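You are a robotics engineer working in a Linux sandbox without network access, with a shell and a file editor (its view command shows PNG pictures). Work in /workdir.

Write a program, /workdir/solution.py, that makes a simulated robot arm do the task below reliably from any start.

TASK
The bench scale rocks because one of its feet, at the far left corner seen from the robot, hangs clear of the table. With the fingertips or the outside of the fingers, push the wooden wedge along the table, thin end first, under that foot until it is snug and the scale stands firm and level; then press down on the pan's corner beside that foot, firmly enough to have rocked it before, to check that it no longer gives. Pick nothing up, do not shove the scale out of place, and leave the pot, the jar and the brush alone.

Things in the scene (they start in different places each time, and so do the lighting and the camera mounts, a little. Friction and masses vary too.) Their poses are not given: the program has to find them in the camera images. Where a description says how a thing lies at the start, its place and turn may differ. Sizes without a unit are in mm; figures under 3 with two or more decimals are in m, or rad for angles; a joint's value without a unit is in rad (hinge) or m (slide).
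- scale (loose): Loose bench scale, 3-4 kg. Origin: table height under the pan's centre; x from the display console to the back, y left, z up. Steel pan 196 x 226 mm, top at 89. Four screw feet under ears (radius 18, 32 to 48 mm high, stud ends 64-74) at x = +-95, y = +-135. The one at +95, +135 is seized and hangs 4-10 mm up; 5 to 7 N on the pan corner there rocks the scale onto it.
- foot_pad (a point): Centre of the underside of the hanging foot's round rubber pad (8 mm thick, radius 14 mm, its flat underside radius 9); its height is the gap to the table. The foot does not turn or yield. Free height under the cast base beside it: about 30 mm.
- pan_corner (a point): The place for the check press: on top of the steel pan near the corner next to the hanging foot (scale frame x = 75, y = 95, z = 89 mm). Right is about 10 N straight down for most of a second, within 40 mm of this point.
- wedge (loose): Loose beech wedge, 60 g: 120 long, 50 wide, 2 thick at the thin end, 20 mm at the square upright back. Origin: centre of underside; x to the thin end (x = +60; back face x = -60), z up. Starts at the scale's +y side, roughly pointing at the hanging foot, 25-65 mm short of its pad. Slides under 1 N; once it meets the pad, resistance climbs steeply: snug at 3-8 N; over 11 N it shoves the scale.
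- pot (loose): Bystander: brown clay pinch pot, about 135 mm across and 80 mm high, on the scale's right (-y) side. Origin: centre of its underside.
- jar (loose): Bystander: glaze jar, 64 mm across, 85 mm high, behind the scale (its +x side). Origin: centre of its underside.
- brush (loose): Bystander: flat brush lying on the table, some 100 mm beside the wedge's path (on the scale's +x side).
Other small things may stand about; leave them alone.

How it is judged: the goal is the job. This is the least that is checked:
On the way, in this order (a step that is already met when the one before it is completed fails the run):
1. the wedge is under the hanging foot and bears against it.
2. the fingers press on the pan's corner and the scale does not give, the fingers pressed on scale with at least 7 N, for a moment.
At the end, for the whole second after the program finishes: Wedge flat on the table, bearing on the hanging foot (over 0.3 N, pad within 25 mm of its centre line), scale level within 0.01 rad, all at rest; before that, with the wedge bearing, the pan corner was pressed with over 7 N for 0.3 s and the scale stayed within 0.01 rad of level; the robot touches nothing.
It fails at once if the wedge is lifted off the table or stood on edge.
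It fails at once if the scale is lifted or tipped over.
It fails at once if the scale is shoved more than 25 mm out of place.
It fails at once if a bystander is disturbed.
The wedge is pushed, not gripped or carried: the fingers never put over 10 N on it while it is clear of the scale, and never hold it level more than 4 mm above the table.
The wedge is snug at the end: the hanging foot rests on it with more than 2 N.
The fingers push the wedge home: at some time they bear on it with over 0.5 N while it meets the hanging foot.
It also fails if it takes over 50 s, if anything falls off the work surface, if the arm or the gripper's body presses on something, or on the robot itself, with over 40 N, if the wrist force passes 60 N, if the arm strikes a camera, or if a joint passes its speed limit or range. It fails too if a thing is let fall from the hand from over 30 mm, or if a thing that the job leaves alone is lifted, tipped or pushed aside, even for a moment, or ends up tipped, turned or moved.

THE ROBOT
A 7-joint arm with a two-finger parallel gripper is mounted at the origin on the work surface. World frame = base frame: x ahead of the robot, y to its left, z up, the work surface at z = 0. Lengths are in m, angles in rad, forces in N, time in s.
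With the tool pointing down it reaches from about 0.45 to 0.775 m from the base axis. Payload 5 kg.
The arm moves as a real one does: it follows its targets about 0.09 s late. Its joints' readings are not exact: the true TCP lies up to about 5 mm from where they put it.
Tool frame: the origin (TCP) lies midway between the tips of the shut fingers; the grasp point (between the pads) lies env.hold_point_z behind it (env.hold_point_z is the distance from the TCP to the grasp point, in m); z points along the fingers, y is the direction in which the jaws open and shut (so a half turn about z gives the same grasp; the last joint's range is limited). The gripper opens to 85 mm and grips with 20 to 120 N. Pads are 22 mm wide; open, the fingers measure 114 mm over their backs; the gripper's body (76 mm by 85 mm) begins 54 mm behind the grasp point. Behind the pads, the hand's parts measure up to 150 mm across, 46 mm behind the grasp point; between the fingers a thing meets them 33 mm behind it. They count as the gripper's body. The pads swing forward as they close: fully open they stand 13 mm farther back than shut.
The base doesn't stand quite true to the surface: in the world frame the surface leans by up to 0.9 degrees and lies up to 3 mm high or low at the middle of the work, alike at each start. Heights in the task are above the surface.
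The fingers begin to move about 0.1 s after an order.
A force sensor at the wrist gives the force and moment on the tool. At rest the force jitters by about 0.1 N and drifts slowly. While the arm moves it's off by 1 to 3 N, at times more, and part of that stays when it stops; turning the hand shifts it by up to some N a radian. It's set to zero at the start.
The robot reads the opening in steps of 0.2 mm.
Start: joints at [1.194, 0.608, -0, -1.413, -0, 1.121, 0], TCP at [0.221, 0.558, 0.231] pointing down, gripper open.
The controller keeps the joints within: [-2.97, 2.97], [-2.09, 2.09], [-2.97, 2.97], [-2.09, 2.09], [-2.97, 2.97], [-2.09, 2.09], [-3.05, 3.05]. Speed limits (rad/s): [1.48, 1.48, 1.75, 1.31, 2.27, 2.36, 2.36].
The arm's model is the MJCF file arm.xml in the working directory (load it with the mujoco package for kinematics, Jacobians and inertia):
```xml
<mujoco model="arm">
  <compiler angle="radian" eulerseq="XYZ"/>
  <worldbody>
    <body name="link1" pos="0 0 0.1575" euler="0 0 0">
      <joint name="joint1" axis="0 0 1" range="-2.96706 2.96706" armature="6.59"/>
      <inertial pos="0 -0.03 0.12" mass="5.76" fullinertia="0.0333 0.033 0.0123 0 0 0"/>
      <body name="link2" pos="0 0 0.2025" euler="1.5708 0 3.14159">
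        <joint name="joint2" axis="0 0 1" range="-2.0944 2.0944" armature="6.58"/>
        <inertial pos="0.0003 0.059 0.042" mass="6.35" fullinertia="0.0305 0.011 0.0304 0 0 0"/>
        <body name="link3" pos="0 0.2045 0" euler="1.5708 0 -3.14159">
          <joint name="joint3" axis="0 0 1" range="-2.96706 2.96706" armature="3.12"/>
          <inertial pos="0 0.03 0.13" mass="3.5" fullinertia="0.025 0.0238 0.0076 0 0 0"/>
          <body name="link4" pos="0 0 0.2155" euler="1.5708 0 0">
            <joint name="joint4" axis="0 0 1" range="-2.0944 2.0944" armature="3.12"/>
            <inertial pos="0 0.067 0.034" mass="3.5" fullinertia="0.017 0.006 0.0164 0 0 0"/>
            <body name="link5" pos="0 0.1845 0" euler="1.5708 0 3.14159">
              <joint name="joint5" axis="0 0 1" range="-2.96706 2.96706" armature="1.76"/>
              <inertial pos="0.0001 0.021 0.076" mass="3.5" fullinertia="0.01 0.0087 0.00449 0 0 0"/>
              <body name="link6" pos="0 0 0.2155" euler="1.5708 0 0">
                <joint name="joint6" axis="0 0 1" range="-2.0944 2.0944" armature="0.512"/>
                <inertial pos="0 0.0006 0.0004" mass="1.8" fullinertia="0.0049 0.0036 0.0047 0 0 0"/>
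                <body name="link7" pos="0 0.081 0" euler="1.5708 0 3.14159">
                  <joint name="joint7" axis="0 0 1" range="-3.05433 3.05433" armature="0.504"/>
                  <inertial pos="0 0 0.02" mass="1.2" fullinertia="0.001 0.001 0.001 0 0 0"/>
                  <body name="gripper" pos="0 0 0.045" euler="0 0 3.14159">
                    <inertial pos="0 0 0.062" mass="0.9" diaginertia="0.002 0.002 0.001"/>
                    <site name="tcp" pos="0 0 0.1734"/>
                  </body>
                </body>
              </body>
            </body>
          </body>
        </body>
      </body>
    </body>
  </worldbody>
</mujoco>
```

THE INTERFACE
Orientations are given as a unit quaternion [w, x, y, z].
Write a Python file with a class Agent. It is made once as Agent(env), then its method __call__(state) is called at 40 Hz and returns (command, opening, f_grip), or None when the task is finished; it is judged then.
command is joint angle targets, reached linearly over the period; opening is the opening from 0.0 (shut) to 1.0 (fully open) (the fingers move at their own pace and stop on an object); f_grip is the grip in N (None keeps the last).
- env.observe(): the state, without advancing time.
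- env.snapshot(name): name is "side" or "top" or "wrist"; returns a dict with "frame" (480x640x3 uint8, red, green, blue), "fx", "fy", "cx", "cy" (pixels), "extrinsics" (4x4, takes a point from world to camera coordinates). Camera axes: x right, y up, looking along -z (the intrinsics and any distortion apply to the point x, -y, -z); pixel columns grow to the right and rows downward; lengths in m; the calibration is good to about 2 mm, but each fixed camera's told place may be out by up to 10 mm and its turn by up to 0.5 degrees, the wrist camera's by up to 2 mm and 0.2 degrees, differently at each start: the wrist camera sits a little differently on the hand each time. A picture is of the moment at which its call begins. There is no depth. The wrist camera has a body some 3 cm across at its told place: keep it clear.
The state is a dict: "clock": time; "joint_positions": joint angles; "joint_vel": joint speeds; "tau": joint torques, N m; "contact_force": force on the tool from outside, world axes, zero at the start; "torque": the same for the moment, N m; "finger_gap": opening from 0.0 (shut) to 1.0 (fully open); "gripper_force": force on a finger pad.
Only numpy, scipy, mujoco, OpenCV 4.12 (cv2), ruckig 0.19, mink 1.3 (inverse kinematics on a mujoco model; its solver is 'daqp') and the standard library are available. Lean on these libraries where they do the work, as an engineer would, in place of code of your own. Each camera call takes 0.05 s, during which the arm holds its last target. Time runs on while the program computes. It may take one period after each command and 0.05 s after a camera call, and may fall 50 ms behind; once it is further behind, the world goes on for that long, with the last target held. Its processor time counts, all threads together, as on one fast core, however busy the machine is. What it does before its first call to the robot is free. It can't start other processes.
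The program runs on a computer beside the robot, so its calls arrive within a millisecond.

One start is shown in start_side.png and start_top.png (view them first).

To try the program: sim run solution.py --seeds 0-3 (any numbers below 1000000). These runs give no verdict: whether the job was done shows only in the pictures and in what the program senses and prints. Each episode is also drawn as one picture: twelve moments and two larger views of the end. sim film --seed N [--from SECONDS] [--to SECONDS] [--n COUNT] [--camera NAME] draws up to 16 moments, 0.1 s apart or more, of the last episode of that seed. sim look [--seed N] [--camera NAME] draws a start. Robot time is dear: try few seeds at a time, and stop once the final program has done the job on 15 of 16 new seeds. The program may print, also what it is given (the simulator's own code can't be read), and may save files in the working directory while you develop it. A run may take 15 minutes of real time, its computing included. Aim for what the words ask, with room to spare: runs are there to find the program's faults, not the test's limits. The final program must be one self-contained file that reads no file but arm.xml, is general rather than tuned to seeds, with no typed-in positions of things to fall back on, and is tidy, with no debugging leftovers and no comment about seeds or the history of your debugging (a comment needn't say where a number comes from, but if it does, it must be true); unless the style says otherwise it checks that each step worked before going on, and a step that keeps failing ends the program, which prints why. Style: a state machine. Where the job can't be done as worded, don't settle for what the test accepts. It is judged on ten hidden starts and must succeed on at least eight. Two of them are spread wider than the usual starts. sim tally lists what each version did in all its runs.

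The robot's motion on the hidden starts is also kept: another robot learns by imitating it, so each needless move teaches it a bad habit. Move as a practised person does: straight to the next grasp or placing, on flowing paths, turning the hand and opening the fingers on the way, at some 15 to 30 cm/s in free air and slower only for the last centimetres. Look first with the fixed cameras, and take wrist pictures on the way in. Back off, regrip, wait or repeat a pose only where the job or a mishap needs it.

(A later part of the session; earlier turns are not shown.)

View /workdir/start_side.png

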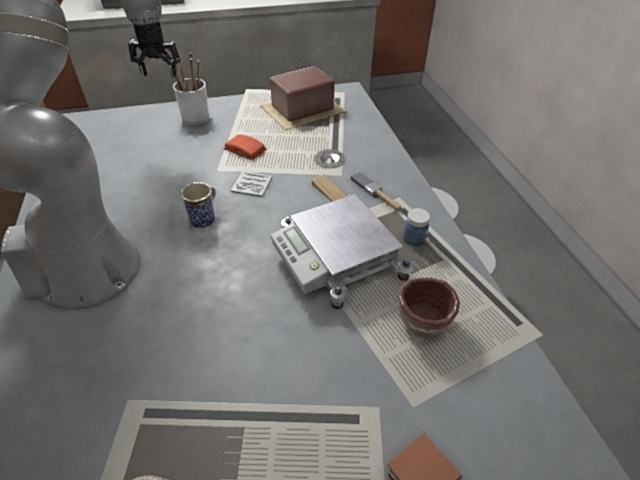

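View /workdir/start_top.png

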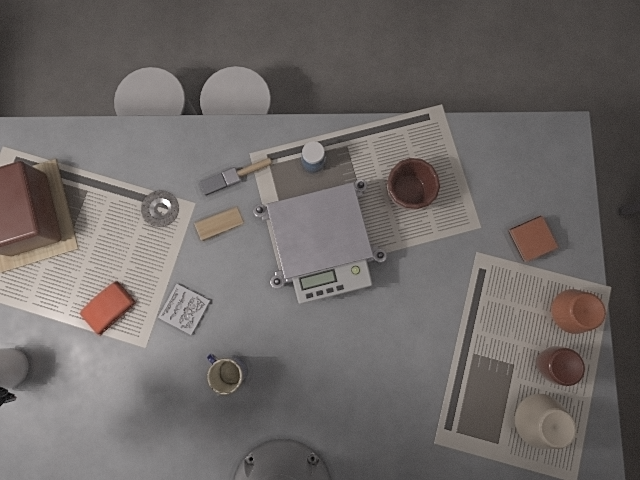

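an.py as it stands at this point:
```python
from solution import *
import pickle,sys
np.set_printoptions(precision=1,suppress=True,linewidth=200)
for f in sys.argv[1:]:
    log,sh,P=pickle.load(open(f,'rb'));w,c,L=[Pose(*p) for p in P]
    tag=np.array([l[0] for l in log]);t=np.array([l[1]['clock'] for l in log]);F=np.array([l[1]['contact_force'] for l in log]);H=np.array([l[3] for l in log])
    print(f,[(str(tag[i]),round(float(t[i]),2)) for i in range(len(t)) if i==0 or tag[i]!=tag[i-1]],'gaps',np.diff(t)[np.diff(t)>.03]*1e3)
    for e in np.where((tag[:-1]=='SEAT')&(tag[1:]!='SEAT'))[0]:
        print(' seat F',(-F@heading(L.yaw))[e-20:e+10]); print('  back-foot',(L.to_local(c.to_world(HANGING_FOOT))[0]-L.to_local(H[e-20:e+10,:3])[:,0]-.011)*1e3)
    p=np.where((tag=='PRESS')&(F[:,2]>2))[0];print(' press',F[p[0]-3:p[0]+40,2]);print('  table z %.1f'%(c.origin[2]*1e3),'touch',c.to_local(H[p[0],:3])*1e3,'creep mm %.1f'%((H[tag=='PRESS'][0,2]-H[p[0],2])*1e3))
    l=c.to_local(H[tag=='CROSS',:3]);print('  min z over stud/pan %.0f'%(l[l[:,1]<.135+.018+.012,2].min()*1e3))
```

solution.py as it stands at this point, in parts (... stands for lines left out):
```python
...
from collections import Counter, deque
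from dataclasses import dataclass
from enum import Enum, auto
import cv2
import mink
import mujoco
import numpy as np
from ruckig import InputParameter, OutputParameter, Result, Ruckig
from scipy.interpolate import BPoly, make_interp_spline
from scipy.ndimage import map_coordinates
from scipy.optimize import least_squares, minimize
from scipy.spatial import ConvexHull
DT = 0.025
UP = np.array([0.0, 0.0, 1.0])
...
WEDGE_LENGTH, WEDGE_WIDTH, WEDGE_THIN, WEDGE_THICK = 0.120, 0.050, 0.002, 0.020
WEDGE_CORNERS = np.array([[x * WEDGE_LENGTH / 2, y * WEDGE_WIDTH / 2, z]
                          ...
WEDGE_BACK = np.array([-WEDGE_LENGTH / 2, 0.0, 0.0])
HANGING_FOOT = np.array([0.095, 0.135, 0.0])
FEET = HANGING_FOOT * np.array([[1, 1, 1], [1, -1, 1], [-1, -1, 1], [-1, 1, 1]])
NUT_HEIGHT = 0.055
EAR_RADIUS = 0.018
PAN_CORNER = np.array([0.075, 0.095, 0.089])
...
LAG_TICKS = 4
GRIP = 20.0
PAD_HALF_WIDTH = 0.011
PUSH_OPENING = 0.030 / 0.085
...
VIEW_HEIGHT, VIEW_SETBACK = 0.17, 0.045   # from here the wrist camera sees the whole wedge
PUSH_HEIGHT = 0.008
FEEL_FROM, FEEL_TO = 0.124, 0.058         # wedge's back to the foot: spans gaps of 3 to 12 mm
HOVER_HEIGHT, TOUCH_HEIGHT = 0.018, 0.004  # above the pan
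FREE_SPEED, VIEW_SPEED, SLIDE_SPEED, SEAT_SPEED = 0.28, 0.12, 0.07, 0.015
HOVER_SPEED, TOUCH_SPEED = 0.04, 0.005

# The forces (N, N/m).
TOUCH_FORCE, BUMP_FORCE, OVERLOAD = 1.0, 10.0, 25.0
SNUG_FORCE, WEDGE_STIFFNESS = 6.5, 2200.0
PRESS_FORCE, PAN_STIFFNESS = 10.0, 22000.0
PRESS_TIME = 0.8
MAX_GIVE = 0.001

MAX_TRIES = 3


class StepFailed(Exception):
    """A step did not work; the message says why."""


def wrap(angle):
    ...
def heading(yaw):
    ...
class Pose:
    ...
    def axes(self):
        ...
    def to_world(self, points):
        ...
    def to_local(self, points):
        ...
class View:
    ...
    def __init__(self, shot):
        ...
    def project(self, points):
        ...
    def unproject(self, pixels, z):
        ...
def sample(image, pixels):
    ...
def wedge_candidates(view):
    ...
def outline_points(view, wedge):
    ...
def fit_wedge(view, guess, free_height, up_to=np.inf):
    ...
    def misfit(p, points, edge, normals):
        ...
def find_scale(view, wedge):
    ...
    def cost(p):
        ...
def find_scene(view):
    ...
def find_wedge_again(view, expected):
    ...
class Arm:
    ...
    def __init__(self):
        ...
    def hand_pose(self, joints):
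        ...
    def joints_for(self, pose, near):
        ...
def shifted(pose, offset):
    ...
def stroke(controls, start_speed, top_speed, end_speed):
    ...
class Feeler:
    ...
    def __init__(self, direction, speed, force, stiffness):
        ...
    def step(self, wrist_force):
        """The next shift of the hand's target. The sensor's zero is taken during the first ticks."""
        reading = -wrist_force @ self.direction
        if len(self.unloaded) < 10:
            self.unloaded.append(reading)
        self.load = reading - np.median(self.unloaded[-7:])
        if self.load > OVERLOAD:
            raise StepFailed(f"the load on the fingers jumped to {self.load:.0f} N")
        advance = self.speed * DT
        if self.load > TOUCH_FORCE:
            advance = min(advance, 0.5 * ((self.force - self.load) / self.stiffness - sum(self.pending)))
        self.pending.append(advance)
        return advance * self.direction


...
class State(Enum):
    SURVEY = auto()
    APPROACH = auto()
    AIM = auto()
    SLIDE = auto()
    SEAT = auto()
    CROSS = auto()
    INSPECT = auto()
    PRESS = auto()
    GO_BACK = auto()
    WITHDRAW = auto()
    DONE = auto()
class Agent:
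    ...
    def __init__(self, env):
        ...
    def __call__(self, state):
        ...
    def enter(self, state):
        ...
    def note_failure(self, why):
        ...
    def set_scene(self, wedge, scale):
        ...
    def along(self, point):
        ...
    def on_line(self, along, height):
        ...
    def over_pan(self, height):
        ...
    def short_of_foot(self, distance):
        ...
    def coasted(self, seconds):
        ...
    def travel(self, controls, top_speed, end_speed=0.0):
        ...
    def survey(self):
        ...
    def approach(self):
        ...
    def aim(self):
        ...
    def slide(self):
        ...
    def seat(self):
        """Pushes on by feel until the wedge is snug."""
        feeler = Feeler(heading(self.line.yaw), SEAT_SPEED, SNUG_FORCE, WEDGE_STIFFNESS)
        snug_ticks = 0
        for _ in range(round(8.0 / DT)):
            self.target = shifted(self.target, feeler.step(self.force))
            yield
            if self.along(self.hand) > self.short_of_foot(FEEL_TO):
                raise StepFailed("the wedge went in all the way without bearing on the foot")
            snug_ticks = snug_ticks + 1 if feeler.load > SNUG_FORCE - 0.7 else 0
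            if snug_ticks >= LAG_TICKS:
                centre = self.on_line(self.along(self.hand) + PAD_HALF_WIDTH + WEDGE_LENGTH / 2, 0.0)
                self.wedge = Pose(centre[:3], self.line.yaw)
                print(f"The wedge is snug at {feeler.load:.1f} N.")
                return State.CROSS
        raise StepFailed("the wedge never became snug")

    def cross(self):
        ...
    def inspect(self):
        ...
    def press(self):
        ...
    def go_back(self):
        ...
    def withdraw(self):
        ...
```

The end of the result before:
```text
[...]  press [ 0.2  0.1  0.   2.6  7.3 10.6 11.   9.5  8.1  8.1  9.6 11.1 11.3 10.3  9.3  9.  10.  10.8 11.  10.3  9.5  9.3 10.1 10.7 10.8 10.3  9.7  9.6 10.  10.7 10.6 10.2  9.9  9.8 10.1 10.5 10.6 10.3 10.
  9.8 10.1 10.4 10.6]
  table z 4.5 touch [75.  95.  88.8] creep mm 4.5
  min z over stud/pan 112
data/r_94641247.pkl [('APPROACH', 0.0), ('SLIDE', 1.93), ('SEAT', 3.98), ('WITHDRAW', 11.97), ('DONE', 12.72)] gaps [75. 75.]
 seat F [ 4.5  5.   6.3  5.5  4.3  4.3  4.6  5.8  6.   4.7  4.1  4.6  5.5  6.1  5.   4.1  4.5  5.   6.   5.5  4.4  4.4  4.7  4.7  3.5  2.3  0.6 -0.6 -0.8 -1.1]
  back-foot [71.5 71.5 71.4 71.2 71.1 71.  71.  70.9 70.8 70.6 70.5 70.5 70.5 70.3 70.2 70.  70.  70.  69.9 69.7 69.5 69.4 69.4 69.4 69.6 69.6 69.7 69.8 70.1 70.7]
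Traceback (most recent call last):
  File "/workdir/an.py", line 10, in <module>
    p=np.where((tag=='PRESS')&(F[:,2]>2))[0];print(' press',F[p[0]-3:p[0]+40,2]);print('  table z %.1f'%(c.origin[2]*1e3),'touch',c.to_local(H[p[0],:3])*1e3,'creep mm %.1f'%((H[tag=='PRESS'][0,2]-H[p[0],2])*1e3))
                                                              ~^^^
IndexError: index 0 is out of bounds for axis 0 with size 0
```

```bash
cd /workdir; cat > t6.py <<'E'
from solution import *
import pickle,sys
for f in sys.argv[1:]:
    log,sh,P=pickle.load(open(f,'rb'));w,c,L=[Pose(*p) for p in P]
    S=[l for l in log if l[0]=='SEAT'];F=np.array([-l[1]['contact_force']@heading(L.yaw) for l in S]);x=(L.to_local(c.to_world(HANGING_FOOT))[0]-L.to_local(np.array([l[3][:3] for l in S]))[:,0]-.011)*1e3
    i=np.argmax(F>1.2);print(f,np.median(F[3:10]));print(' '.join('%.1f:%.1f'%(x[k],F[k]) for k in range(i-5,min(len(F),i+120))))
E
python t6.py data/r_94641247.pkl data/r_98067633.pkl
```

View /workdir/pics/film_10_5.png

```text
data/r_94641247.pkl -0.0376427905076603
90.9:0.0 90.5:0.3 90.1:0.2 89.8:0.5 89.4:0.6 89.1:1.4 88.7:1.9 88.4:2.5 88.1:3.1 87.8:3.8 87.5:4.3 87.3:4.9 87.2:5.3 87.1:5.4 87.0:5.3 86.9:5.4 86.8:5.4 86.8:5.4 86.7:5.5 86.6:5.3 86.5:5.1 86.4:5.4 86.4:5.6 86.3:5.5 86.2:5.4 86.1:5.5 86.0:5.6 86.0:5.4 85.9:5.7 85.8:5.6 85.7:5.5 85.7:5.4 85.6:5.6 85.6:5.7 85.5:5.6 85.4:5.4 85.3:5.5 85.3:5.7 85.2:5.7 85.1:5.5 85.1:5.3 85.0:5.3 85.0:5.6 84.9:5.7 84.8:5.5 84.7:5.3 84.6:5.3 84.6:5.6 84.5:5.4 84.4:5.5 84.3:5.3 84.2:5.4 84.2:5.7 84.1:5.8 84.0:5.5 83.9:5.2 83.9:5.4 83.8:5.7 83.8:5.7 83.7:5.5 83.6:5.4 83.5:5.4 83.5:5.8 83.4:5.8 83.3:5.4 83.2:5.1 83.2:5.6 83.1:5.7 83.0:5.7 82.9:5.5 82.9:5.3 82.8:5.6 82.8:5.8 82.7:5.8 82.6:5.5 82.5:5.3 82.5:5.4 82.4:5.8 82.4:5.9 82.3:5.5 82.2:5.4 82.1:5.6 82.1:5.9 82.0:5.9 82.0:5.5 81.9:5.1 81.8:5.4 81.8:5.9 81.7:5.8 81.6:5.5 81.5:5.2 81.5:5.4 81.4:5.9 81.4:6.0 81.3:5.7 81.2:5.2 81.1:5.4 81.1:5.8 81.1:6.1 81.0:5.5 80.9:5.0 80.8:5.2 80.8:5.9 80.7:6.0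 80.6:5.4 80.5:5.0 80.5:5.2 80.4:5.8 80.4:6.2 80.2:5.4 80.1:4.7 80.1:5.1 80.0:5.7 80.0:6.2 79.8:5.4 79.7:4.9 79.7:5.0 79.6:5.6 79.6:6.1 79.5:5.7 79.3:4.8 79.3:4.8 79.3:5.2 79.2:6.5 79.1:6.0
data/r_98067633.pkl 0.4490829691762636
106.7:0.3 106.3:0.3 105.9:0.6 105.6:0.7 105.2:0.9 104.8:1.4 104.5:1.7 104.1:2.5 103.8:3.3 103.5:4.1 103.2:4.6 103.0:5.1 102.8:5.2 102.7:5.3 102.5:5.5 102.4:5.5 102.3:5.4 102.2:5.5 102.0:5.6 101.9:5.5 101.8:5.5 101.7:5.2 101.6:5.6 101.5:5.6 101.4:5.6 101.3:5.4 101.2:5.5 101.1:5.3 101.0:5.7 100.8:5.6 100.7:5.4 100.6:5.2 100.5:5.4 100.4:5.5 100.3:5.6 100.2:5.3 100.0:5.3 99.9:5.4 99.8:5.5 99.7:5.5 99.6:5.3 99.5:5.2 99.3:5.3 99.3:5.6 99.1:5.5 99.0:5.4 98.9:5.2 98.8:5.3 98.7:5.7 98.5:5.7 98.4:5.3 98.3:5.2 98.2:5.4 98.1:5.6 98.0:5.6 97.8:5.3 97.7:5.1 97.6:5.4 97.5:5.6 97.4:5.7 97.2:5.5 97.1:5.3 97.0:5.4 96.9:5.7 96.8:5.6 96.7:5.3 96.6:5.3 96.5:5.4 96.4:5.7 96.2:5.5 96.1:5.4 96.0:5.4 95.9:5.5 95.8:5.7 95.7:5.6 95.6:5.5 95.4:5.3 95.4:5.4 95.3:5.6 95.1:5.7 95.0:5.4 94.9:5.3 94.8:5.4 94.7:5.7 94.6:5.6 94.5:5.4 94.3:5.2 94.2:5.4 94.1:5.5 94.0:5.6 93.9:5.4 93.7:5.2 93.6:5.4 93.5:5.7 93.4:5.4 93.3:5.4 93.2:5.2 93.1:5.2 93.0:5.4 92.8:5.4 92.7:5.2 92.6:4.9 92.4:5.2 92.3:5.3 92.2:5.6 92.0:5.3 91.9:5.1 91.8:5.1 91.7:5.6 91.6:5.5 91.4:5.1 91.3:4.9 91.2:5.2 91.1:5.4 90.9:5.4 90.8:5.0 90.6:4.9 90.5:5.2 90.4:5.4 90.3:5.4 90.1:5.1 89.9:5.1 89.9:5.0 89.7:5.5 89.6:5.5
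```

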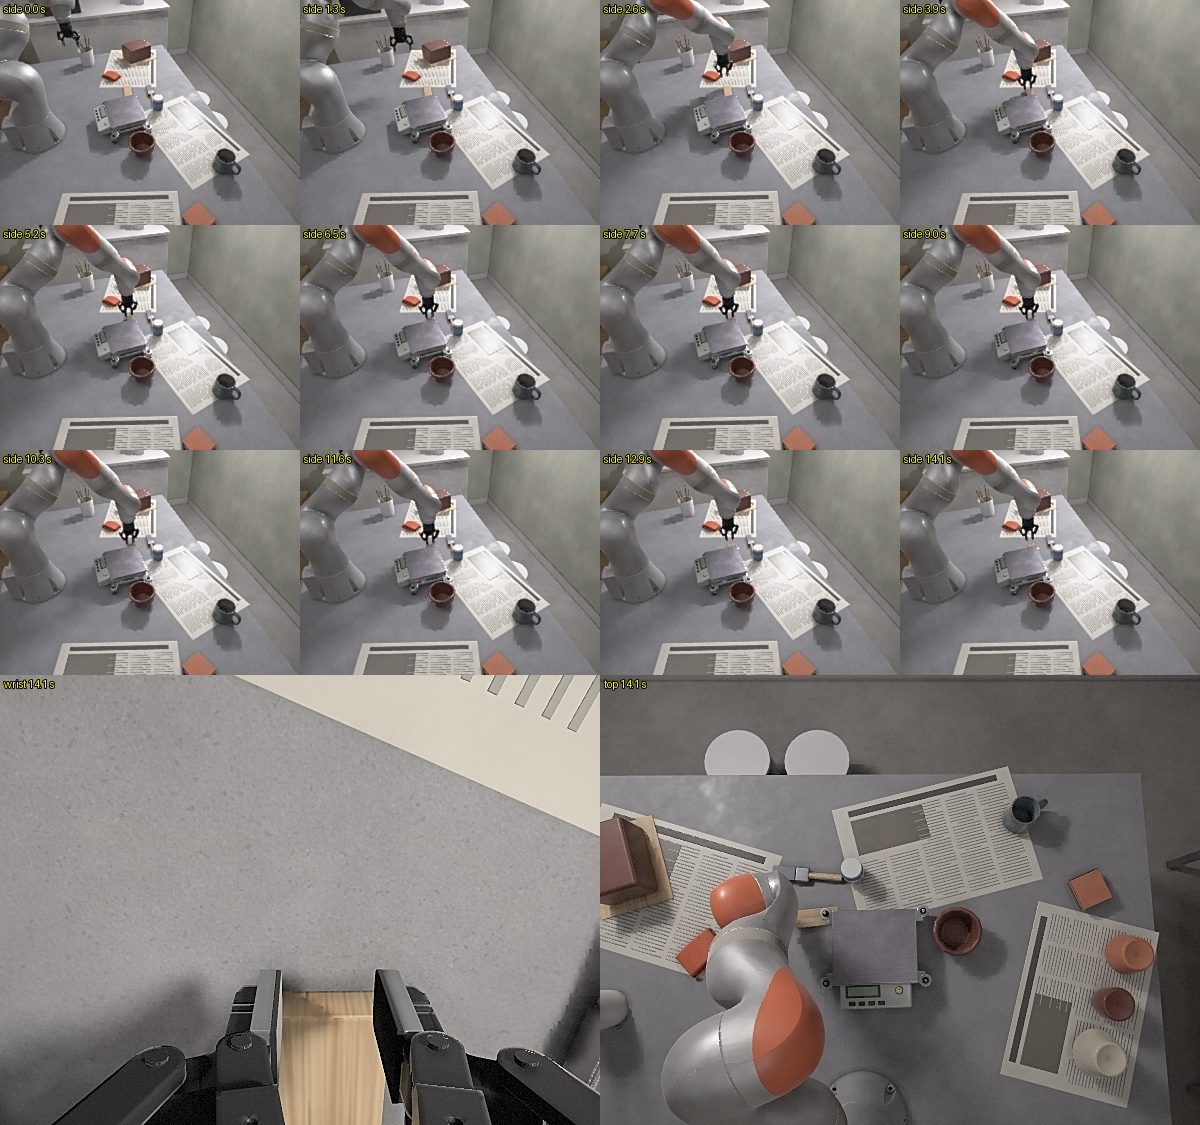

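```bash
cd /workdir; cat > t7.py <<'E'
from solution import *
import pickle,sys
np.set_printoptions(precision=1,suppress=True,linewidth=200)
R=[]
for f in sys.argv[1:]:
    D=pickle.load(open(f,'rb'));log,sh=D[:2]
    a,b=View(sh[0]),View(sh[-1]);w,c=find_scene(a)
    P=c.to_world(np.r_[FEET+NUT_HEIGHT*UP,[[-.125,-.06,.055]]]);p=a.project(P).astype('f4')
    g=[cv2.cvtColor(s['frame'],cv2.COLOR_RGB2GRAY) for s in (sh[0],sh[-1])]
    q,ok,e=cv2.calcOpticalFlowPyrLK(g[0],g[1],p,None,winSize=(13,13),maxLevel=1)
    print(f,[(tuple(np.round(d,1).tolist()),int(x)) for d,x in zip((a.unproject(q,NUT_HEIGHT)-P)[:,:2]*1e3,e.ravel())])
    S=[l for l in log if l[0] in('SEAT','hold')];A=Pose(np.zeros(3),S[0][2][3]);print('   F end',A.to_local(np.mean([l[1]['contact_force'] for l in S[-4:]],0)))
    u,v=a.project(c.origin).astype(int)
    R.append(np.vstack([cv2.resize(s['frame'][v-70:v+70,u-110:u+70,::-1],None,fx=2.6,fy=2.6,interpolation=cv2.INTER_CUBIC) for s in (sh[0],sh[-1])]))
cv2.imwrite('m.png',np.hstack(R[:4]))
E
python t7.py data/r_* data/p1_*
```

View /workdir/m.png

```text
data/r_100126344.pkl [((20.0, -16.9), 19), ((0.0, -0.1), 3), ((-0.0, -0.1), 5), ((-90.6, -8.7), 37), ((0.3, -0.0), 7)]
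   F end [-6.2 -0.6 -0.3]
data/r_94419867.pkl [((115.8, 40.6), 28), ((0.4, -0.1), 9), ((-0.1, -0.2), 3), ((29.1, 15.5), 34), ((0.0, -0.1), 2)]
   F end [-6.3  0.3 -2.2]
data/r_94641247.pkl [((3.2, -16.9), 14), ((-6.9, -17.7), 10), ((-7.2, -10.8), 7), ((106.5, 40.8), 34), ((-222.3, 121.1), 20)]
   F end [-5.2  1.1 -3.3]
data/r_98067633.pkl [((19.7, 29.1), 32), ((8.7, 99.7), 20), ((-12.9, -17.9), 8), ((8.1, -18.3), 11), ((-7.2, -16.7), 8)]
   F end [-4.8  0.6 -2. ]
data/p1_95674231.pkl [((41.4, 21.1), 25), ((0.4, -0.3), 6), ((-0.2, -0.2), 3), ((34.6, -52.3), 25), ((-0.2, -0.2), 2)]
   F end [-6.2  0.2 -1.2]
data/p1_96373953.pkl [((32.7, 57.0), 27), ((-0.1, -0.2), 3), ((-0.0, -0.2), 3), ((-7.1, 67.9), 26), ((0.1, -0.0), 4)]
   F end [-5.9 -0.2 -0.7]
```

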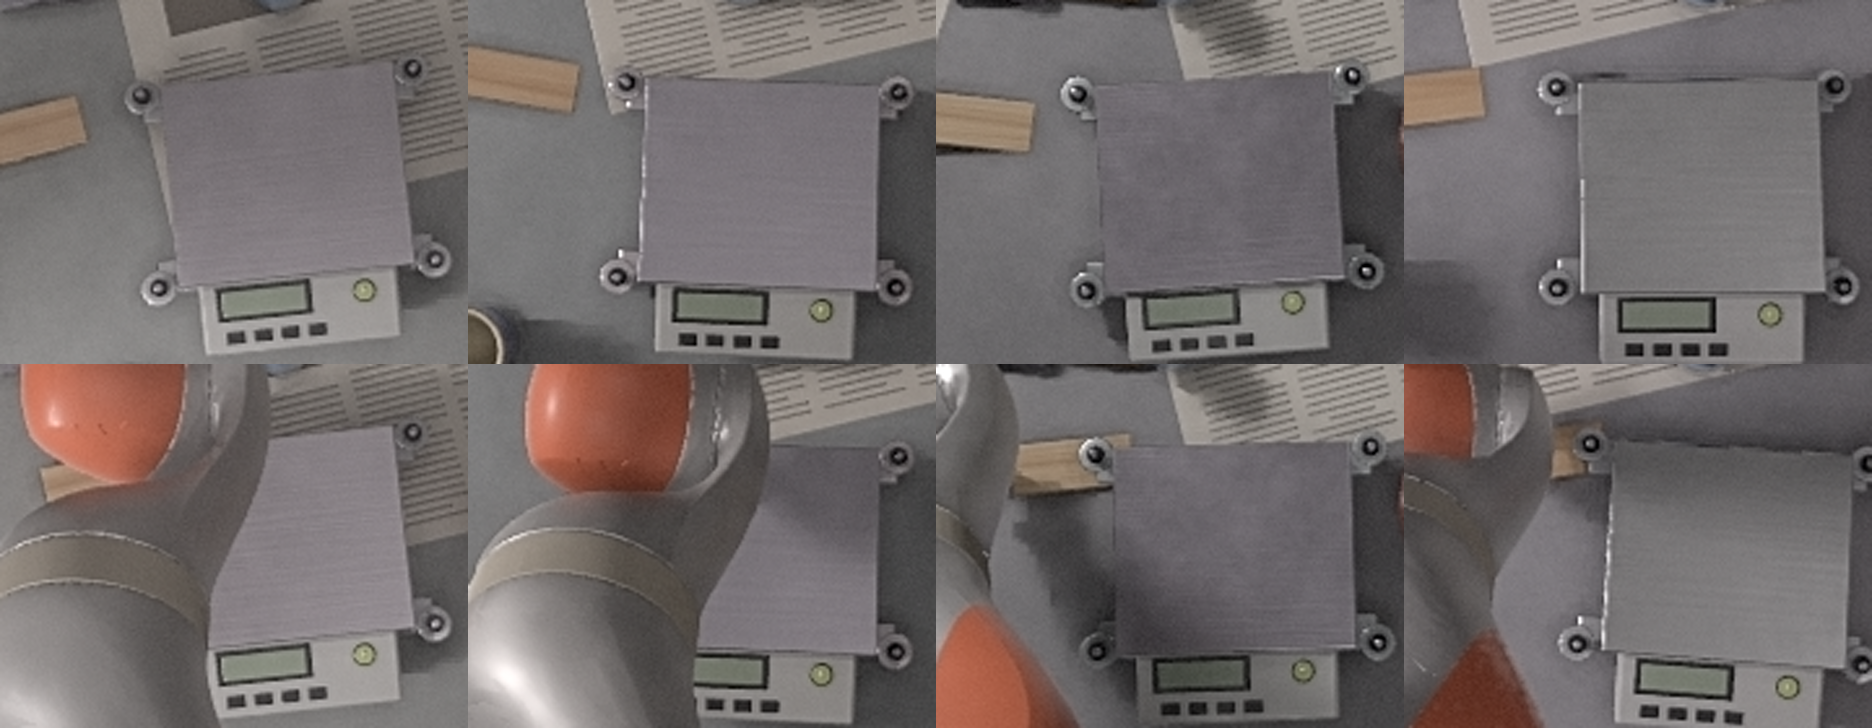

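```bash
cd /workdir; python - <<'E'
s=open('solution.py').read()
def rep(a,b):
    global s
    assert s.count(a)==1,a
    s=s.replace(a,b)
rep("SNUG_FORCE, WEDGE_STIFFNESS = 6.5, 2200.0","BEARING_FORCE, SNUG_FORCE, WEDGE_STIFFNESS = 2.5, 5.4, 2200.0")
rep("PRESS_FORCE, PAN_STIFFNESS = 10.0, 22000.0\nPRESS_TIME = 0.8\nMAX_GIVE = 0.001\n\n",
"PRESS_FORCE, PAN_STIFFNESS = 10.0, 24000.0\n\nMAX_DRIVE = 0.002  # m of push once the wedge bears; beyond that the scale would slide along\nMAX_GIVE = 0.001   # m that the hand may sink in the check press\nPRESS_TIME = 0.8   # s\n")
rep("min(advance, 0.5 * (","min(advance, 0.3 * (")
rep('''        """Pushes on by feel until the wedge is snug."""''','''        """Pushes on by feel until the wedge is snug.

        On a slippery table the scale can slide before the snug force is reached, so travel under load is limited too.
        """''')
rep("        snug_ticks = 0\n","        snug_ticks, bearing_from = 0, self.along(self.hand)\n")
rep('''            if self.along(self.hand) > self.short_of_foot(FEEL_TO):''','''            pushed = self.along(self.hand)
            if pushed > self.short_of_foot(FEEL_TO):''')
rep('''            snug_ticks = snug_ticks + 1 if''','''            if feeler.load < BEARING_FORCE:
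                bearing_from = pushed
            snug_ticks = snug_ticks + 1 if''')
rep("if snug_ticks >= LAG_TICKS:","if snug_ticks >= LAG_TICKS or pushed - bearing_from > MAX_DRIVE:")
rep("self.on_line(self.along(self.hand) + PAD","self.on_line(pushed + PAD")
open('solution.py','w').write(s)
E
cat > fault.py <<'E'

_B=Agent
class Agent(_B):
    ns=0; npress=0
    def seat(s):
        s.ns+=1
        if s.ns>1: return (yield from super().seat())
        for _ in range(8): yield
        s.wedge=Pose(s.on_line(s.along(s.hand)+.071,0)[:3],s.line.yaw); print('(seat skipped on purpose)')
        return State.CROSS
    def press(s):
        r=yield from super().press()
        s.npress+=1
        return State.GO_BACK if s.npress==2 else r
E
mkdir -p old; mv data/r_* old/; cat solution.py dev_tail.py fault.py > devf.py; sim run devf.py --seeds 4-5; python an.py data/r_*; python t7.py data/r_*
```

```text
seed 4: ran (26.77 s)
  peaks (forces smoothed over 0.04 s; joint_speed as a share of its limit): {'wrist_N': 11.46, 'joint_speed': 0.34}
  printed:
    (seat skipped on purpose)
    The foot is 3 mm from the wedge's centre line.
    PRESS: the scale still rocks; trying again.
    The wedge is snug at 5.2 N.
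    The foot is 3 mm from the wedge's centre line.
    The scale stands firm: the hand sank 0.2 mm under 10.0 N.
    The wedge is snug at 5.0 N.
    The foot is 3 mm from the wedge's centre line.
    The scale stands firm: the hand sank 0.2 mm under 10.0 N.
    id 94419867
seed 5: ran (27.22 s)
  peaks (forces smoothed over 0.04 s; joint_speed as a share of its limit): {'wrist_N': 10.72, 'joint_speed': 0.35}
  printed:
    (seat skipped on purpose)
    The foot is 4 mm from the wedge's centre line.
    PRESS: the scale still rocks; trying again.
    The wedge is snug at 5.4 N.
    The foot is 3 mm from the wedge's centre line.
    The scale stands firm: the hand sank 0.2 mm under 10.0 N.
    The wedge is snug at 4.8 N.
    The foot is 4 mm from the wedge's centre line.
    The scale stands firm: the hand sank 0.3 mm under 10.0 N.
    id 94641247
seed 4 drawn, picture: /workdir/pics/film_12_4.png
seed 5 drawn, picture: /workdir/pics/film_12_5.png
2 run
data/r_94419867.pkl [('APPROACH', 0.0), ('SLIDE', 2.3), ('SEAT', 4.35), ('CROSS', 4.55), ('INSPECT', 6.25), ('PRESS', 6.75), ('GO_BACK', 8.35), ('SEAT', 10.22), ('CROSS', 14.38), ('INSPECT', 15.95), ('PRESS', 16.45), ('GO_BACK', 18.02), ('SEAT', 19.75), ('CROSS', 20.95), ('INSPECT', 22.5), ('PRESS', 23.0), ('WITHDRAW', 24.57), ('DONE', 25.38)] gaps [75. 75. 75. 75. 75.]
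 seat F [-0.   0.2  0.4  0.   0.  -0.4 -0.9 -0.4 -0.1 -0.5 -0.4 -0.7 -0.7 -0.5 -0.3 -0.5 -0.4 -0.2  0.1  0.2  0.3  0.2  0.1  0.2  0.   0.  -0.1 -0.5 -0.5 -0.6]
  back-foot [145.7 143.9 142.2 140.4 138.7 136.9 135.2 133.4 131.8 130.2 128.7 127.5 126.5 125.7 125.  124.5 124.2 124.  123.9 123.8 123.8 123.8 123.8 123.8 123.9 123.9 124.  124.1 124.4 124.9]
 seat F [ 0.1  0.2  0.4  0.3  0.6  1.2  1.6  1.8  2.3  3.   3.3  3.7  3.9  4.1  4.1  4.5  4.7  4.9  5.   5.1  5.2  5.1  5.2  5.3  5.1  4.5  3.2  0.9 -0.5 -0.6]
  back-foot [85.6 85.3 84.9 84.5 84.2 83.8 83.5 83.1 82.8 82.6 82.5 82.3 82.2 82.1 82.  81.9 81.8 81.8 81.7 81.7 81.7 81.7 81.6 81.6 81.6 81.7 81.8 81.8 82.  82.3]
 seat F [-0.1  0.1  0.2 -0.1  0.  -0.1 -0.2 -0.1 -0.   0.1 -0.1 -0.  -0.1 -0.   0.  -0.2  0.4  6.   6.7  6.1  5.   3.7  2.8  3.2  2.2  0.3 -0.3 -0.4 -0.2 -0.3]
  back-foot [87.8 87.4 87.  86.6 86.3 85.9 85.5 85.1 84.8 84.4 84.  83.6 83.3 82.9 82.5 82.1 81.8 81.5 81.3 81.1 81.  81.1 81.2 81.2 81.2 81.3 81.4 81.6 82.  82.5]
 press [ 0.1  0.2  2.   2.7  3.2  3.4  3.4  3.6  3.7  3.9  4.1  4.   4.3  4.6  4.7  4.7  4.8  4.8  5.1  5.3  5.3  5.5  5.5  5.7  5.8  5.8  5.9  6.1  6.2  6.2  6.4  6.5  6.4  6.6  6.6  6.5  5.9  5.   3.3
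  0.9 -1.4 -1.6 -1.8]
  table z 4.5 touch [75.  95.  88.7] creep mm 4.9
  min z over stud/pan 111
data/r_94641247.pkl [('APPROACH', 0.0), ('SLIDE', 1.93), ('SEAT', 3.98), ('CROSS', 4.17), ('INSPECT', 5.88), ('PRESS', 6.4), ('GO_BACK', 8.25), ('SEAT', 10.12), ('CROSS', 13.88), ('INSPECT', 15.45), ('PRESS', 15.97), ('GO_BACK', 17.77), ('SEAT', 19.52), ('CROSS', 21.0), ('INSPECT', 22.57), ('PRESS', 23.1), ('WITHDRAW', 25.02), ('DONE', 25.82)] gaps [75. 75. 75. 75. 75.]
 seat F [ 0.6  0.6  0.4  0.4 -0.4 -0.1 -0.4 -0.4 -0.9 -0.4 -0.4 -0.9 -0.5 -0.6 -0.2 -0.6 -0.6 -0.2 -0.1  0.1 -0.1 -0.  -0.  -0.1 -0.  -0.2 -0.4 -0.6 -0.5 -0.8]
  back-foot [145.  143.3 141.5 139.8 138.  136.3 134.5 132.8 131.2 129.6 128.2 127.1 126.2 125.4 124.8 124.3 124.  123.8 123.7 123.7 123.7 123.7 123.7 123.7 123.7 123.8 123.9 124.  124.3 124.7]
 seat F [ 0.2  0.1  0.2 -0.1  0.3  0.5  0.9  1.3  2.   2.5  3.2  3.4  3.8  4.   4.4  4.6  4.6  4.8  5.1  4.9  5.3  5.3  5.1  5.1  4.7  4.1  2.7  0.3 -0.9 -0.7]
  back-foot [91.5 91.1 90.7 90.4 90.  89.6 89.3 88.9 88.6 88.3 88.  87.8 87.7 87.6 87.5 87.4 87.4 87.3 87.3 87.3 87.2 87.2 87.2 87.2 87.2 87.3 87.3 87.4 87.6 87.9]
 seat F [ 0.1 -0.  -0.  -0.  -0.1  4.1  6.   4.9  4.1  4.1  3.4  4.8  5.6  5.3  4.7  4.7  4.3  5.1  5.8  5.2  4.9  4.9  4.7  5.   4.4  3.4  1.5 -0.7 -0.9 -0.9]
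  back-foot [89.1 88.7 88.4 88.  87.6 87.2 87.1 86.9 86.7 86.7 86.7 86.7 86.6 86.5 86.4 86.4 86.4 86.4 86.4 86.3 86.3 86.3 86.3 86.3 86.3 86.4 86.4 86.5 86.8 87.1]
 press [ 0.  -0.1  0.2  2.8  3.   2.8  2.9  3.   3.2  3.5  3.7  3.8  3.8  4.   4.3  4.4  4.4  4.4  4.7  4.8  4.8  4.9  5.2  5.2  5.4  5.3  5.6  5.6  5.6  5.8  5.8  5.9  6.   6.1  6.1  6.2  6.1  5.6  4.4
  3.   0.8 -0.9 -1.1]
  table z 8.0 touch [75.  95.  86.7] creep mm 5.9
  min z over stud/pan 111
data/r_94419867.pkl [((116.0, 41.1), 27), ((0.5, -0.0), 9), ((-0.2, -0.2), 3), ((28.5, 15.1), 34), ((0.0, -0.1), 2)]
   F end [-5.9 -0.  -0.9]
data/r_94641247.pkl [((22.5, 30.6), 40), ((-0.5, -0.7), 7), ((-0.6, -0.7), 7), ((72.0, -12.7), 27), ((-218.5, 150.6), 23)]
   F end [-5.3 -0.1 -1.2]
```

```bash
cd /workdir; rm data/r_*; cat solution.py dev_tail.py > dev.py; sim run dev.py --seeds 7-10; python an.py data/r_*; python t7.py data/r_*
cat > t8.py <<'E'
from solution import *
import pickle,glob
s=pickle.load(open(sorted(glob.glob('data/start*'))[1],'rb'))['top']
for name,fn in dict(plain=lambda x:x,dark=lambda x:x*.55,warm=lambda x:x*[1.15,1,.85],bright=lambda x:x*1.35,noisy=lambda x:x+np.random.randn(*x.shape)*5).items():
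    print(name,[i for i in list(range(1,9))+list(range(10,50)) if find_scene(View(dict(s,frame=np.clip(fn(cv2.imread(f'pics/look_{i}.png')[...,::-1]*1.),0,255).astype('u1')))) is None])
A=Arm();q0=np.array([1.194,.608,0,-1.413,0,1.121,0]);p0=A.hand_pose(q0)
for p in ([.42,0,.09,-1.2],[.42,.05,.01,-1.],[.76,.15,.17,-1.9],[.72,.4,.17,-1.8],[.72,.36,.17,-1.8],[.72,.4,.01,-1.8]):
    q=q0;v=0
    for t in stroke([p0,np.array(p)+[0,0,.07,0],np.array(p)],0,.28,.12):
        n=A.joints_for(t,q);v=max(v,(abs(n-q)/DT/[1.48,1.48,1.75,1.31,2.27,2.36,2.36]).max());q=n
    print(p,np.round(A.hand_pose(q)-t,4),q.round(2),round(v,2))
E
python t8.py
```

```text
seed 7: ran (12.55 s)
  peaks (forces smoothed over 0.04 s; joint_speed as a share of its limit): {'wrist_N': 10.72, 'joint_speed': 0.38}
  printed:
    The wedge is snug at 4.8 N.
    The foot is 3 mm from the wedge's centre line.
    The scale stands firm: the hand sank 0.2 mm under 10.0 N.
    id 98067633
seed 8: ran (14.2 s)
  peaks (forces smoothed over 0.04 s; joint_speed as a share of its limit): {'wrist_N': 11.09, 'joint_speed': 0.38}
  printed:
    The wedge is snug at 5.0 N.
    The foot is 2 mm from the wedge's centre line.
    The scale stands firm: the hand sank 0.2 mm under 10.0 N.
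    id 92887095
seed 9: ran (13.22 s)
  peaks (forces smoothed over 0.04 s; joint_speed as a share of its limit): {'wrist_N': 10.42, 'joint_speed': 0.46}
  printed:
    The wedge is snug at 5.3 N.
    The foot is 2 mm from the wedge's centre line.
    The scale stands firm: the hand sank 0.2 mm under 10.0 N.
    id 95862471
seed 10: ran (12.2 s)
  peaks (forces smoothed over 0.04 s; joint_speed as a share of its limit): {'wrist_N': 10.39, 'joint_speed': 0.34}
  printed:
    The wedge is snug at 5.3 N.
    The foot is 3 mm from the wedge's centre line.
    The scale stands firm: the hand sank 0.2 mm under 10.0 N.
    id 95203607
seed 7 drawn, picture: /workdir/pics/film_16_7.png
seed 8 drawn, picture: /workdir/pics/film_16_8.png
seed 9 drawn, picture: /workdir/pics/film_16_9.png
seed 10 drawn, picture: /workdir/pics/film_16_10.png
4 run
data/r_92887095.pkl [('APPROACH', 0.0), ('SLIDE', 2.25), ('SEAT', 4.33), ('CROSS', 7.88), ('INSPECT', 9.43), ('PRESS', 9.93), ('WITHDRAW', 12.0), ('DONE', 12.8)] gaps [75. 75. 75.]
 seat F [ 0.1  0.  -0.  -0.   0.1  0.3  0.5  0.5  0.9  1.6  2.1  2.5  3.2  3.6  3.9  4.3  4.5  4.7  4.8  5.   5.1  5.1  5.   4.8  4.8  4.1  2.6  0.3 -0.6 -0.5]
  back-foot [79.8 79.4 79.  78.7 78.3 77.9 77.5 77.2 76.8 76.5 76.1 75.8 75.5 75.4 75.2 75.1 75.  74.9 74.9 74.8 74.8 74.8 74.8 74.7 74.7 74.8 74.9 75.  75.1 75.5]
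 press [ 0.   0.   0.2  3.6  8.7 12.3 12.7 11.3  9.5  8.8  9.4 10.1 10.5 10.4 10.   9.6  9.7  9.9 10.1 10.1 10.2  9.9 10.  10.1 10.  10.1 10.2 10.  10.  10.  10.1 10.1 10.2 10.1 10.1 10.1 10.   9.1  6.4
  3.7  0.4 -0.5 -0.6]
  table z 6.6 touch [75.  95.  85.9] creep mm 6.9
  min z over stud/pan 111
data/r_95203607.pkl [('APPROACH', 0.0), ('SLIDE', 2.35), ('SEAT', 4.28), ('CROSS', 5.95), ('INSPECT', 7.58), ('PRESS', 8.07), ('WITHDRAW', 10.0), ('DONE', 10.8)] gaps [75. 75. 75.]
 seat F [-0.1 -0.  -0.   0.3  0.6  0.9  1.4  2.   2.3  2.7  3.1  3.5  3.8  4.1  4.3  4.4  4.5  4.7  5.   5.1  5.2  4.8  4.9  5.   4.8  4.2  3.   0.6 -0.8 -1.1]
  back-foot [108.1 107.7 107.3 106.9 106.6 106.2 105.9 105.5 105.2 104.9 104.8 104.6 104.5 104.4 104.3 104.2 104.2 104.1 104.1 104.  104.  104.  104.  104.  104.  104.  104.1 104.2 104.4 104.7]
 press [ 0.1  0.1  0.2  2.9  7.2 10.1 10.7  9.7  8.6  8.5  9.   9.8 10.  10.1  9.7  9.6  9.6  9.9 10.1 10.1 10.  10.  10.  10.  10.  10.2 10.2 10.  10.  10.  10.1 10.1 10.2 10.1 10.1 10.1 10.2 10.2 10.1
 10.2 10.2 10.1 10.1]
  table z 5.2 touch [75.  95.  88.2] creep mm 5.3
  min z over stud/pan 113
data/r_95862471.pkl [('APPROACH', 0.0), ('SLIDE', 2.35), ('SEAT', 4.72), ('CROSS', 6.58), ('INSPECT', 8.2), ('PRESS', 8.7), ('WITHDRAW', 11.03), ('DONE', 11.82)] gaps [75. 75. 75.]
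 seat F [ 0.5  0.3  0.4  0.3  0.5  0.7  1.4  1.8  2.4  2.7  3.2  3.7  4.1  4.4  4.8  5.   5.1  5.2  5.6  5.4  5.8  5.6  5.7  5.7  5.5  4.7  3.5  1.2 -0.4 -0.5]
  back-foot [105.2 104.8 104.5 104.1 103.7 103.3 103.  102.6 102.3 102.  101.8 101.6 101.4 101.3 101.2 101.1 101.1 101.  101.  101.  100.9 100.9 100.9 100.9 100.9 101.  101.  101.1 101.3 101.6]
 press [-0.1 -0.1  0.6  4.1  6.5  8.3  8.2  7.4  7.1  7.4  8.   8.7  8.9  8.8  8.6  8.8  9.   9.1  9.3  9.3  9.3  9.4  9.4  9.6  9.6  9.7  9.6  9.6  9.7  9.7  9.7  9.8  9.8  9.8  9.8  9.9  9.8  9.8  9.9
  9.9  9.9  9.9  9.9]
  table z 9.2 touch [75.  95.  86.2] creep mm 7.1
  min z over stud/pan 112
data/r_98067633.pkl [('APPROACH', 0.0), ('SLIDE', 2.25), ('SEAT', 4.6), ('CROSS', 6.35), ('INSPECT', 7.97), ('PRESS', 8.47), ('WITHDRAW', 10.35), ('DONE', 11.15)] gaps [75. 75. 75.]
 seat F [ 0.3  0.3  0.6  0.7  0.9  1.4  1.7  2.5  3.1  3.6  4.   4.4  4.8  5.1  5.3  5.4  5.1  5.3  5.4  5.3  5.2  5.1  5.3  5.2  5.1  4.2  2.5  0.2 -0.3 -0.2]
  back-foot [106.7 106.3 105.9 105.6 105.2 104.8 104.5 104.1 103.8 103.6 103.4 103.2 103.2 103.1 103.  102.9 102.9 102.8 102.8 102.8 102.7 102.7 102.7 102.7 102.7 102.7 102.8 102.9 103.1 103.5]
 press [-0.  -0.   0.1  2.5  7.8 11.6 12.4 11.2  9.7  9.   9.4  9.9 10.5 10.4 10.1  9.9  9.8 10.  10.1 10.3 10.2 10.  10.  10.1 10.1 10.1 10.2 10.3 10.1 10.  10.1 10.1 10.2 10.1 10.2 10.2 10.1 10.1  9.4
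  6.7  3.8  0.4 -0.4]
  table z 5.3 touch [75. 95. 87.] creep mm 5.9
  min z over stud/pan 112
data/r_92887095.pkl [((91.6, -11.4), 33), ((0.2, 0.0), 7), ((-0.0, -0.1), 2), ((60.4, -31.5), 38), ((-0.0, -0.2), 8)]
   F end [-4.9  0.4 -0.5]
data/r_95203607.pkl [((88.7, 37.1), 21), ((1.1, -0.2), 8), ((0.0, -0.0), 2), ((35.1, 19.6), 19), ((0.1, -0.1), 2)]
   F end [-5.  -0.2 -1. ]
data/r_95862471.pkl [((81.0, -89.8), 28), ((-0.1, 0.0), 2), ((-0.1, 0.0), 3), ((45.1, 13.5), 37), ((-0.2, -0.1), 4)]
   F end [-5.5 -0.  -0.7]
data/r_98067633.pkl [((-8.3, -15.1), 30), ((0.5, -0.3), 8), ((-0.1, -0.0), 3), ((32.5, -6.5), 28), ((0.1, -0.2), 4)]
   F end [-5.3 -0.1 -0.6]
plain []
dark []
warm []
bright []
noisy []
[0.42, 0, 0.09, -1.2] [-0.  0.  0. -0.] [-0.    0.51  0.   -2.06 -0.    0.57 -1.94] 0.5
[0.42, 0.05, 0.01, -1.0] [-0. -0. -0. -0.] [ 0.12  0.71  0.   -2.05 -0.    0.38 -2.02] 0.5
[0.76, 0.15, 0.17, -1.9] [-0. -0. -0.  0.] [ 0.19  1.13  0.   -0.61  0.    1.4  -1.05] 0.71
[0.72, 0.4, 0.17, -1.8] [-0.0093 -0.0052 -0.0014  0.    ] [ 0.51  1.42 -0.   -0.04  0.    1.68 -0.83] 33.1
[0.72, 0.36, 0.17, -1.8] [-0. -0. -0.  0.] [ 0.46  1.3   0.   -0.28  0.    1.56 -0.88] 1.0
[0.72, 0.4, 0.01, -1.8] [-0.0071 -0.0039  0.0006  0.    ] [ 0.51  1.55  0.   -0.17  0.    1.42 -0.83] 15.54
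```

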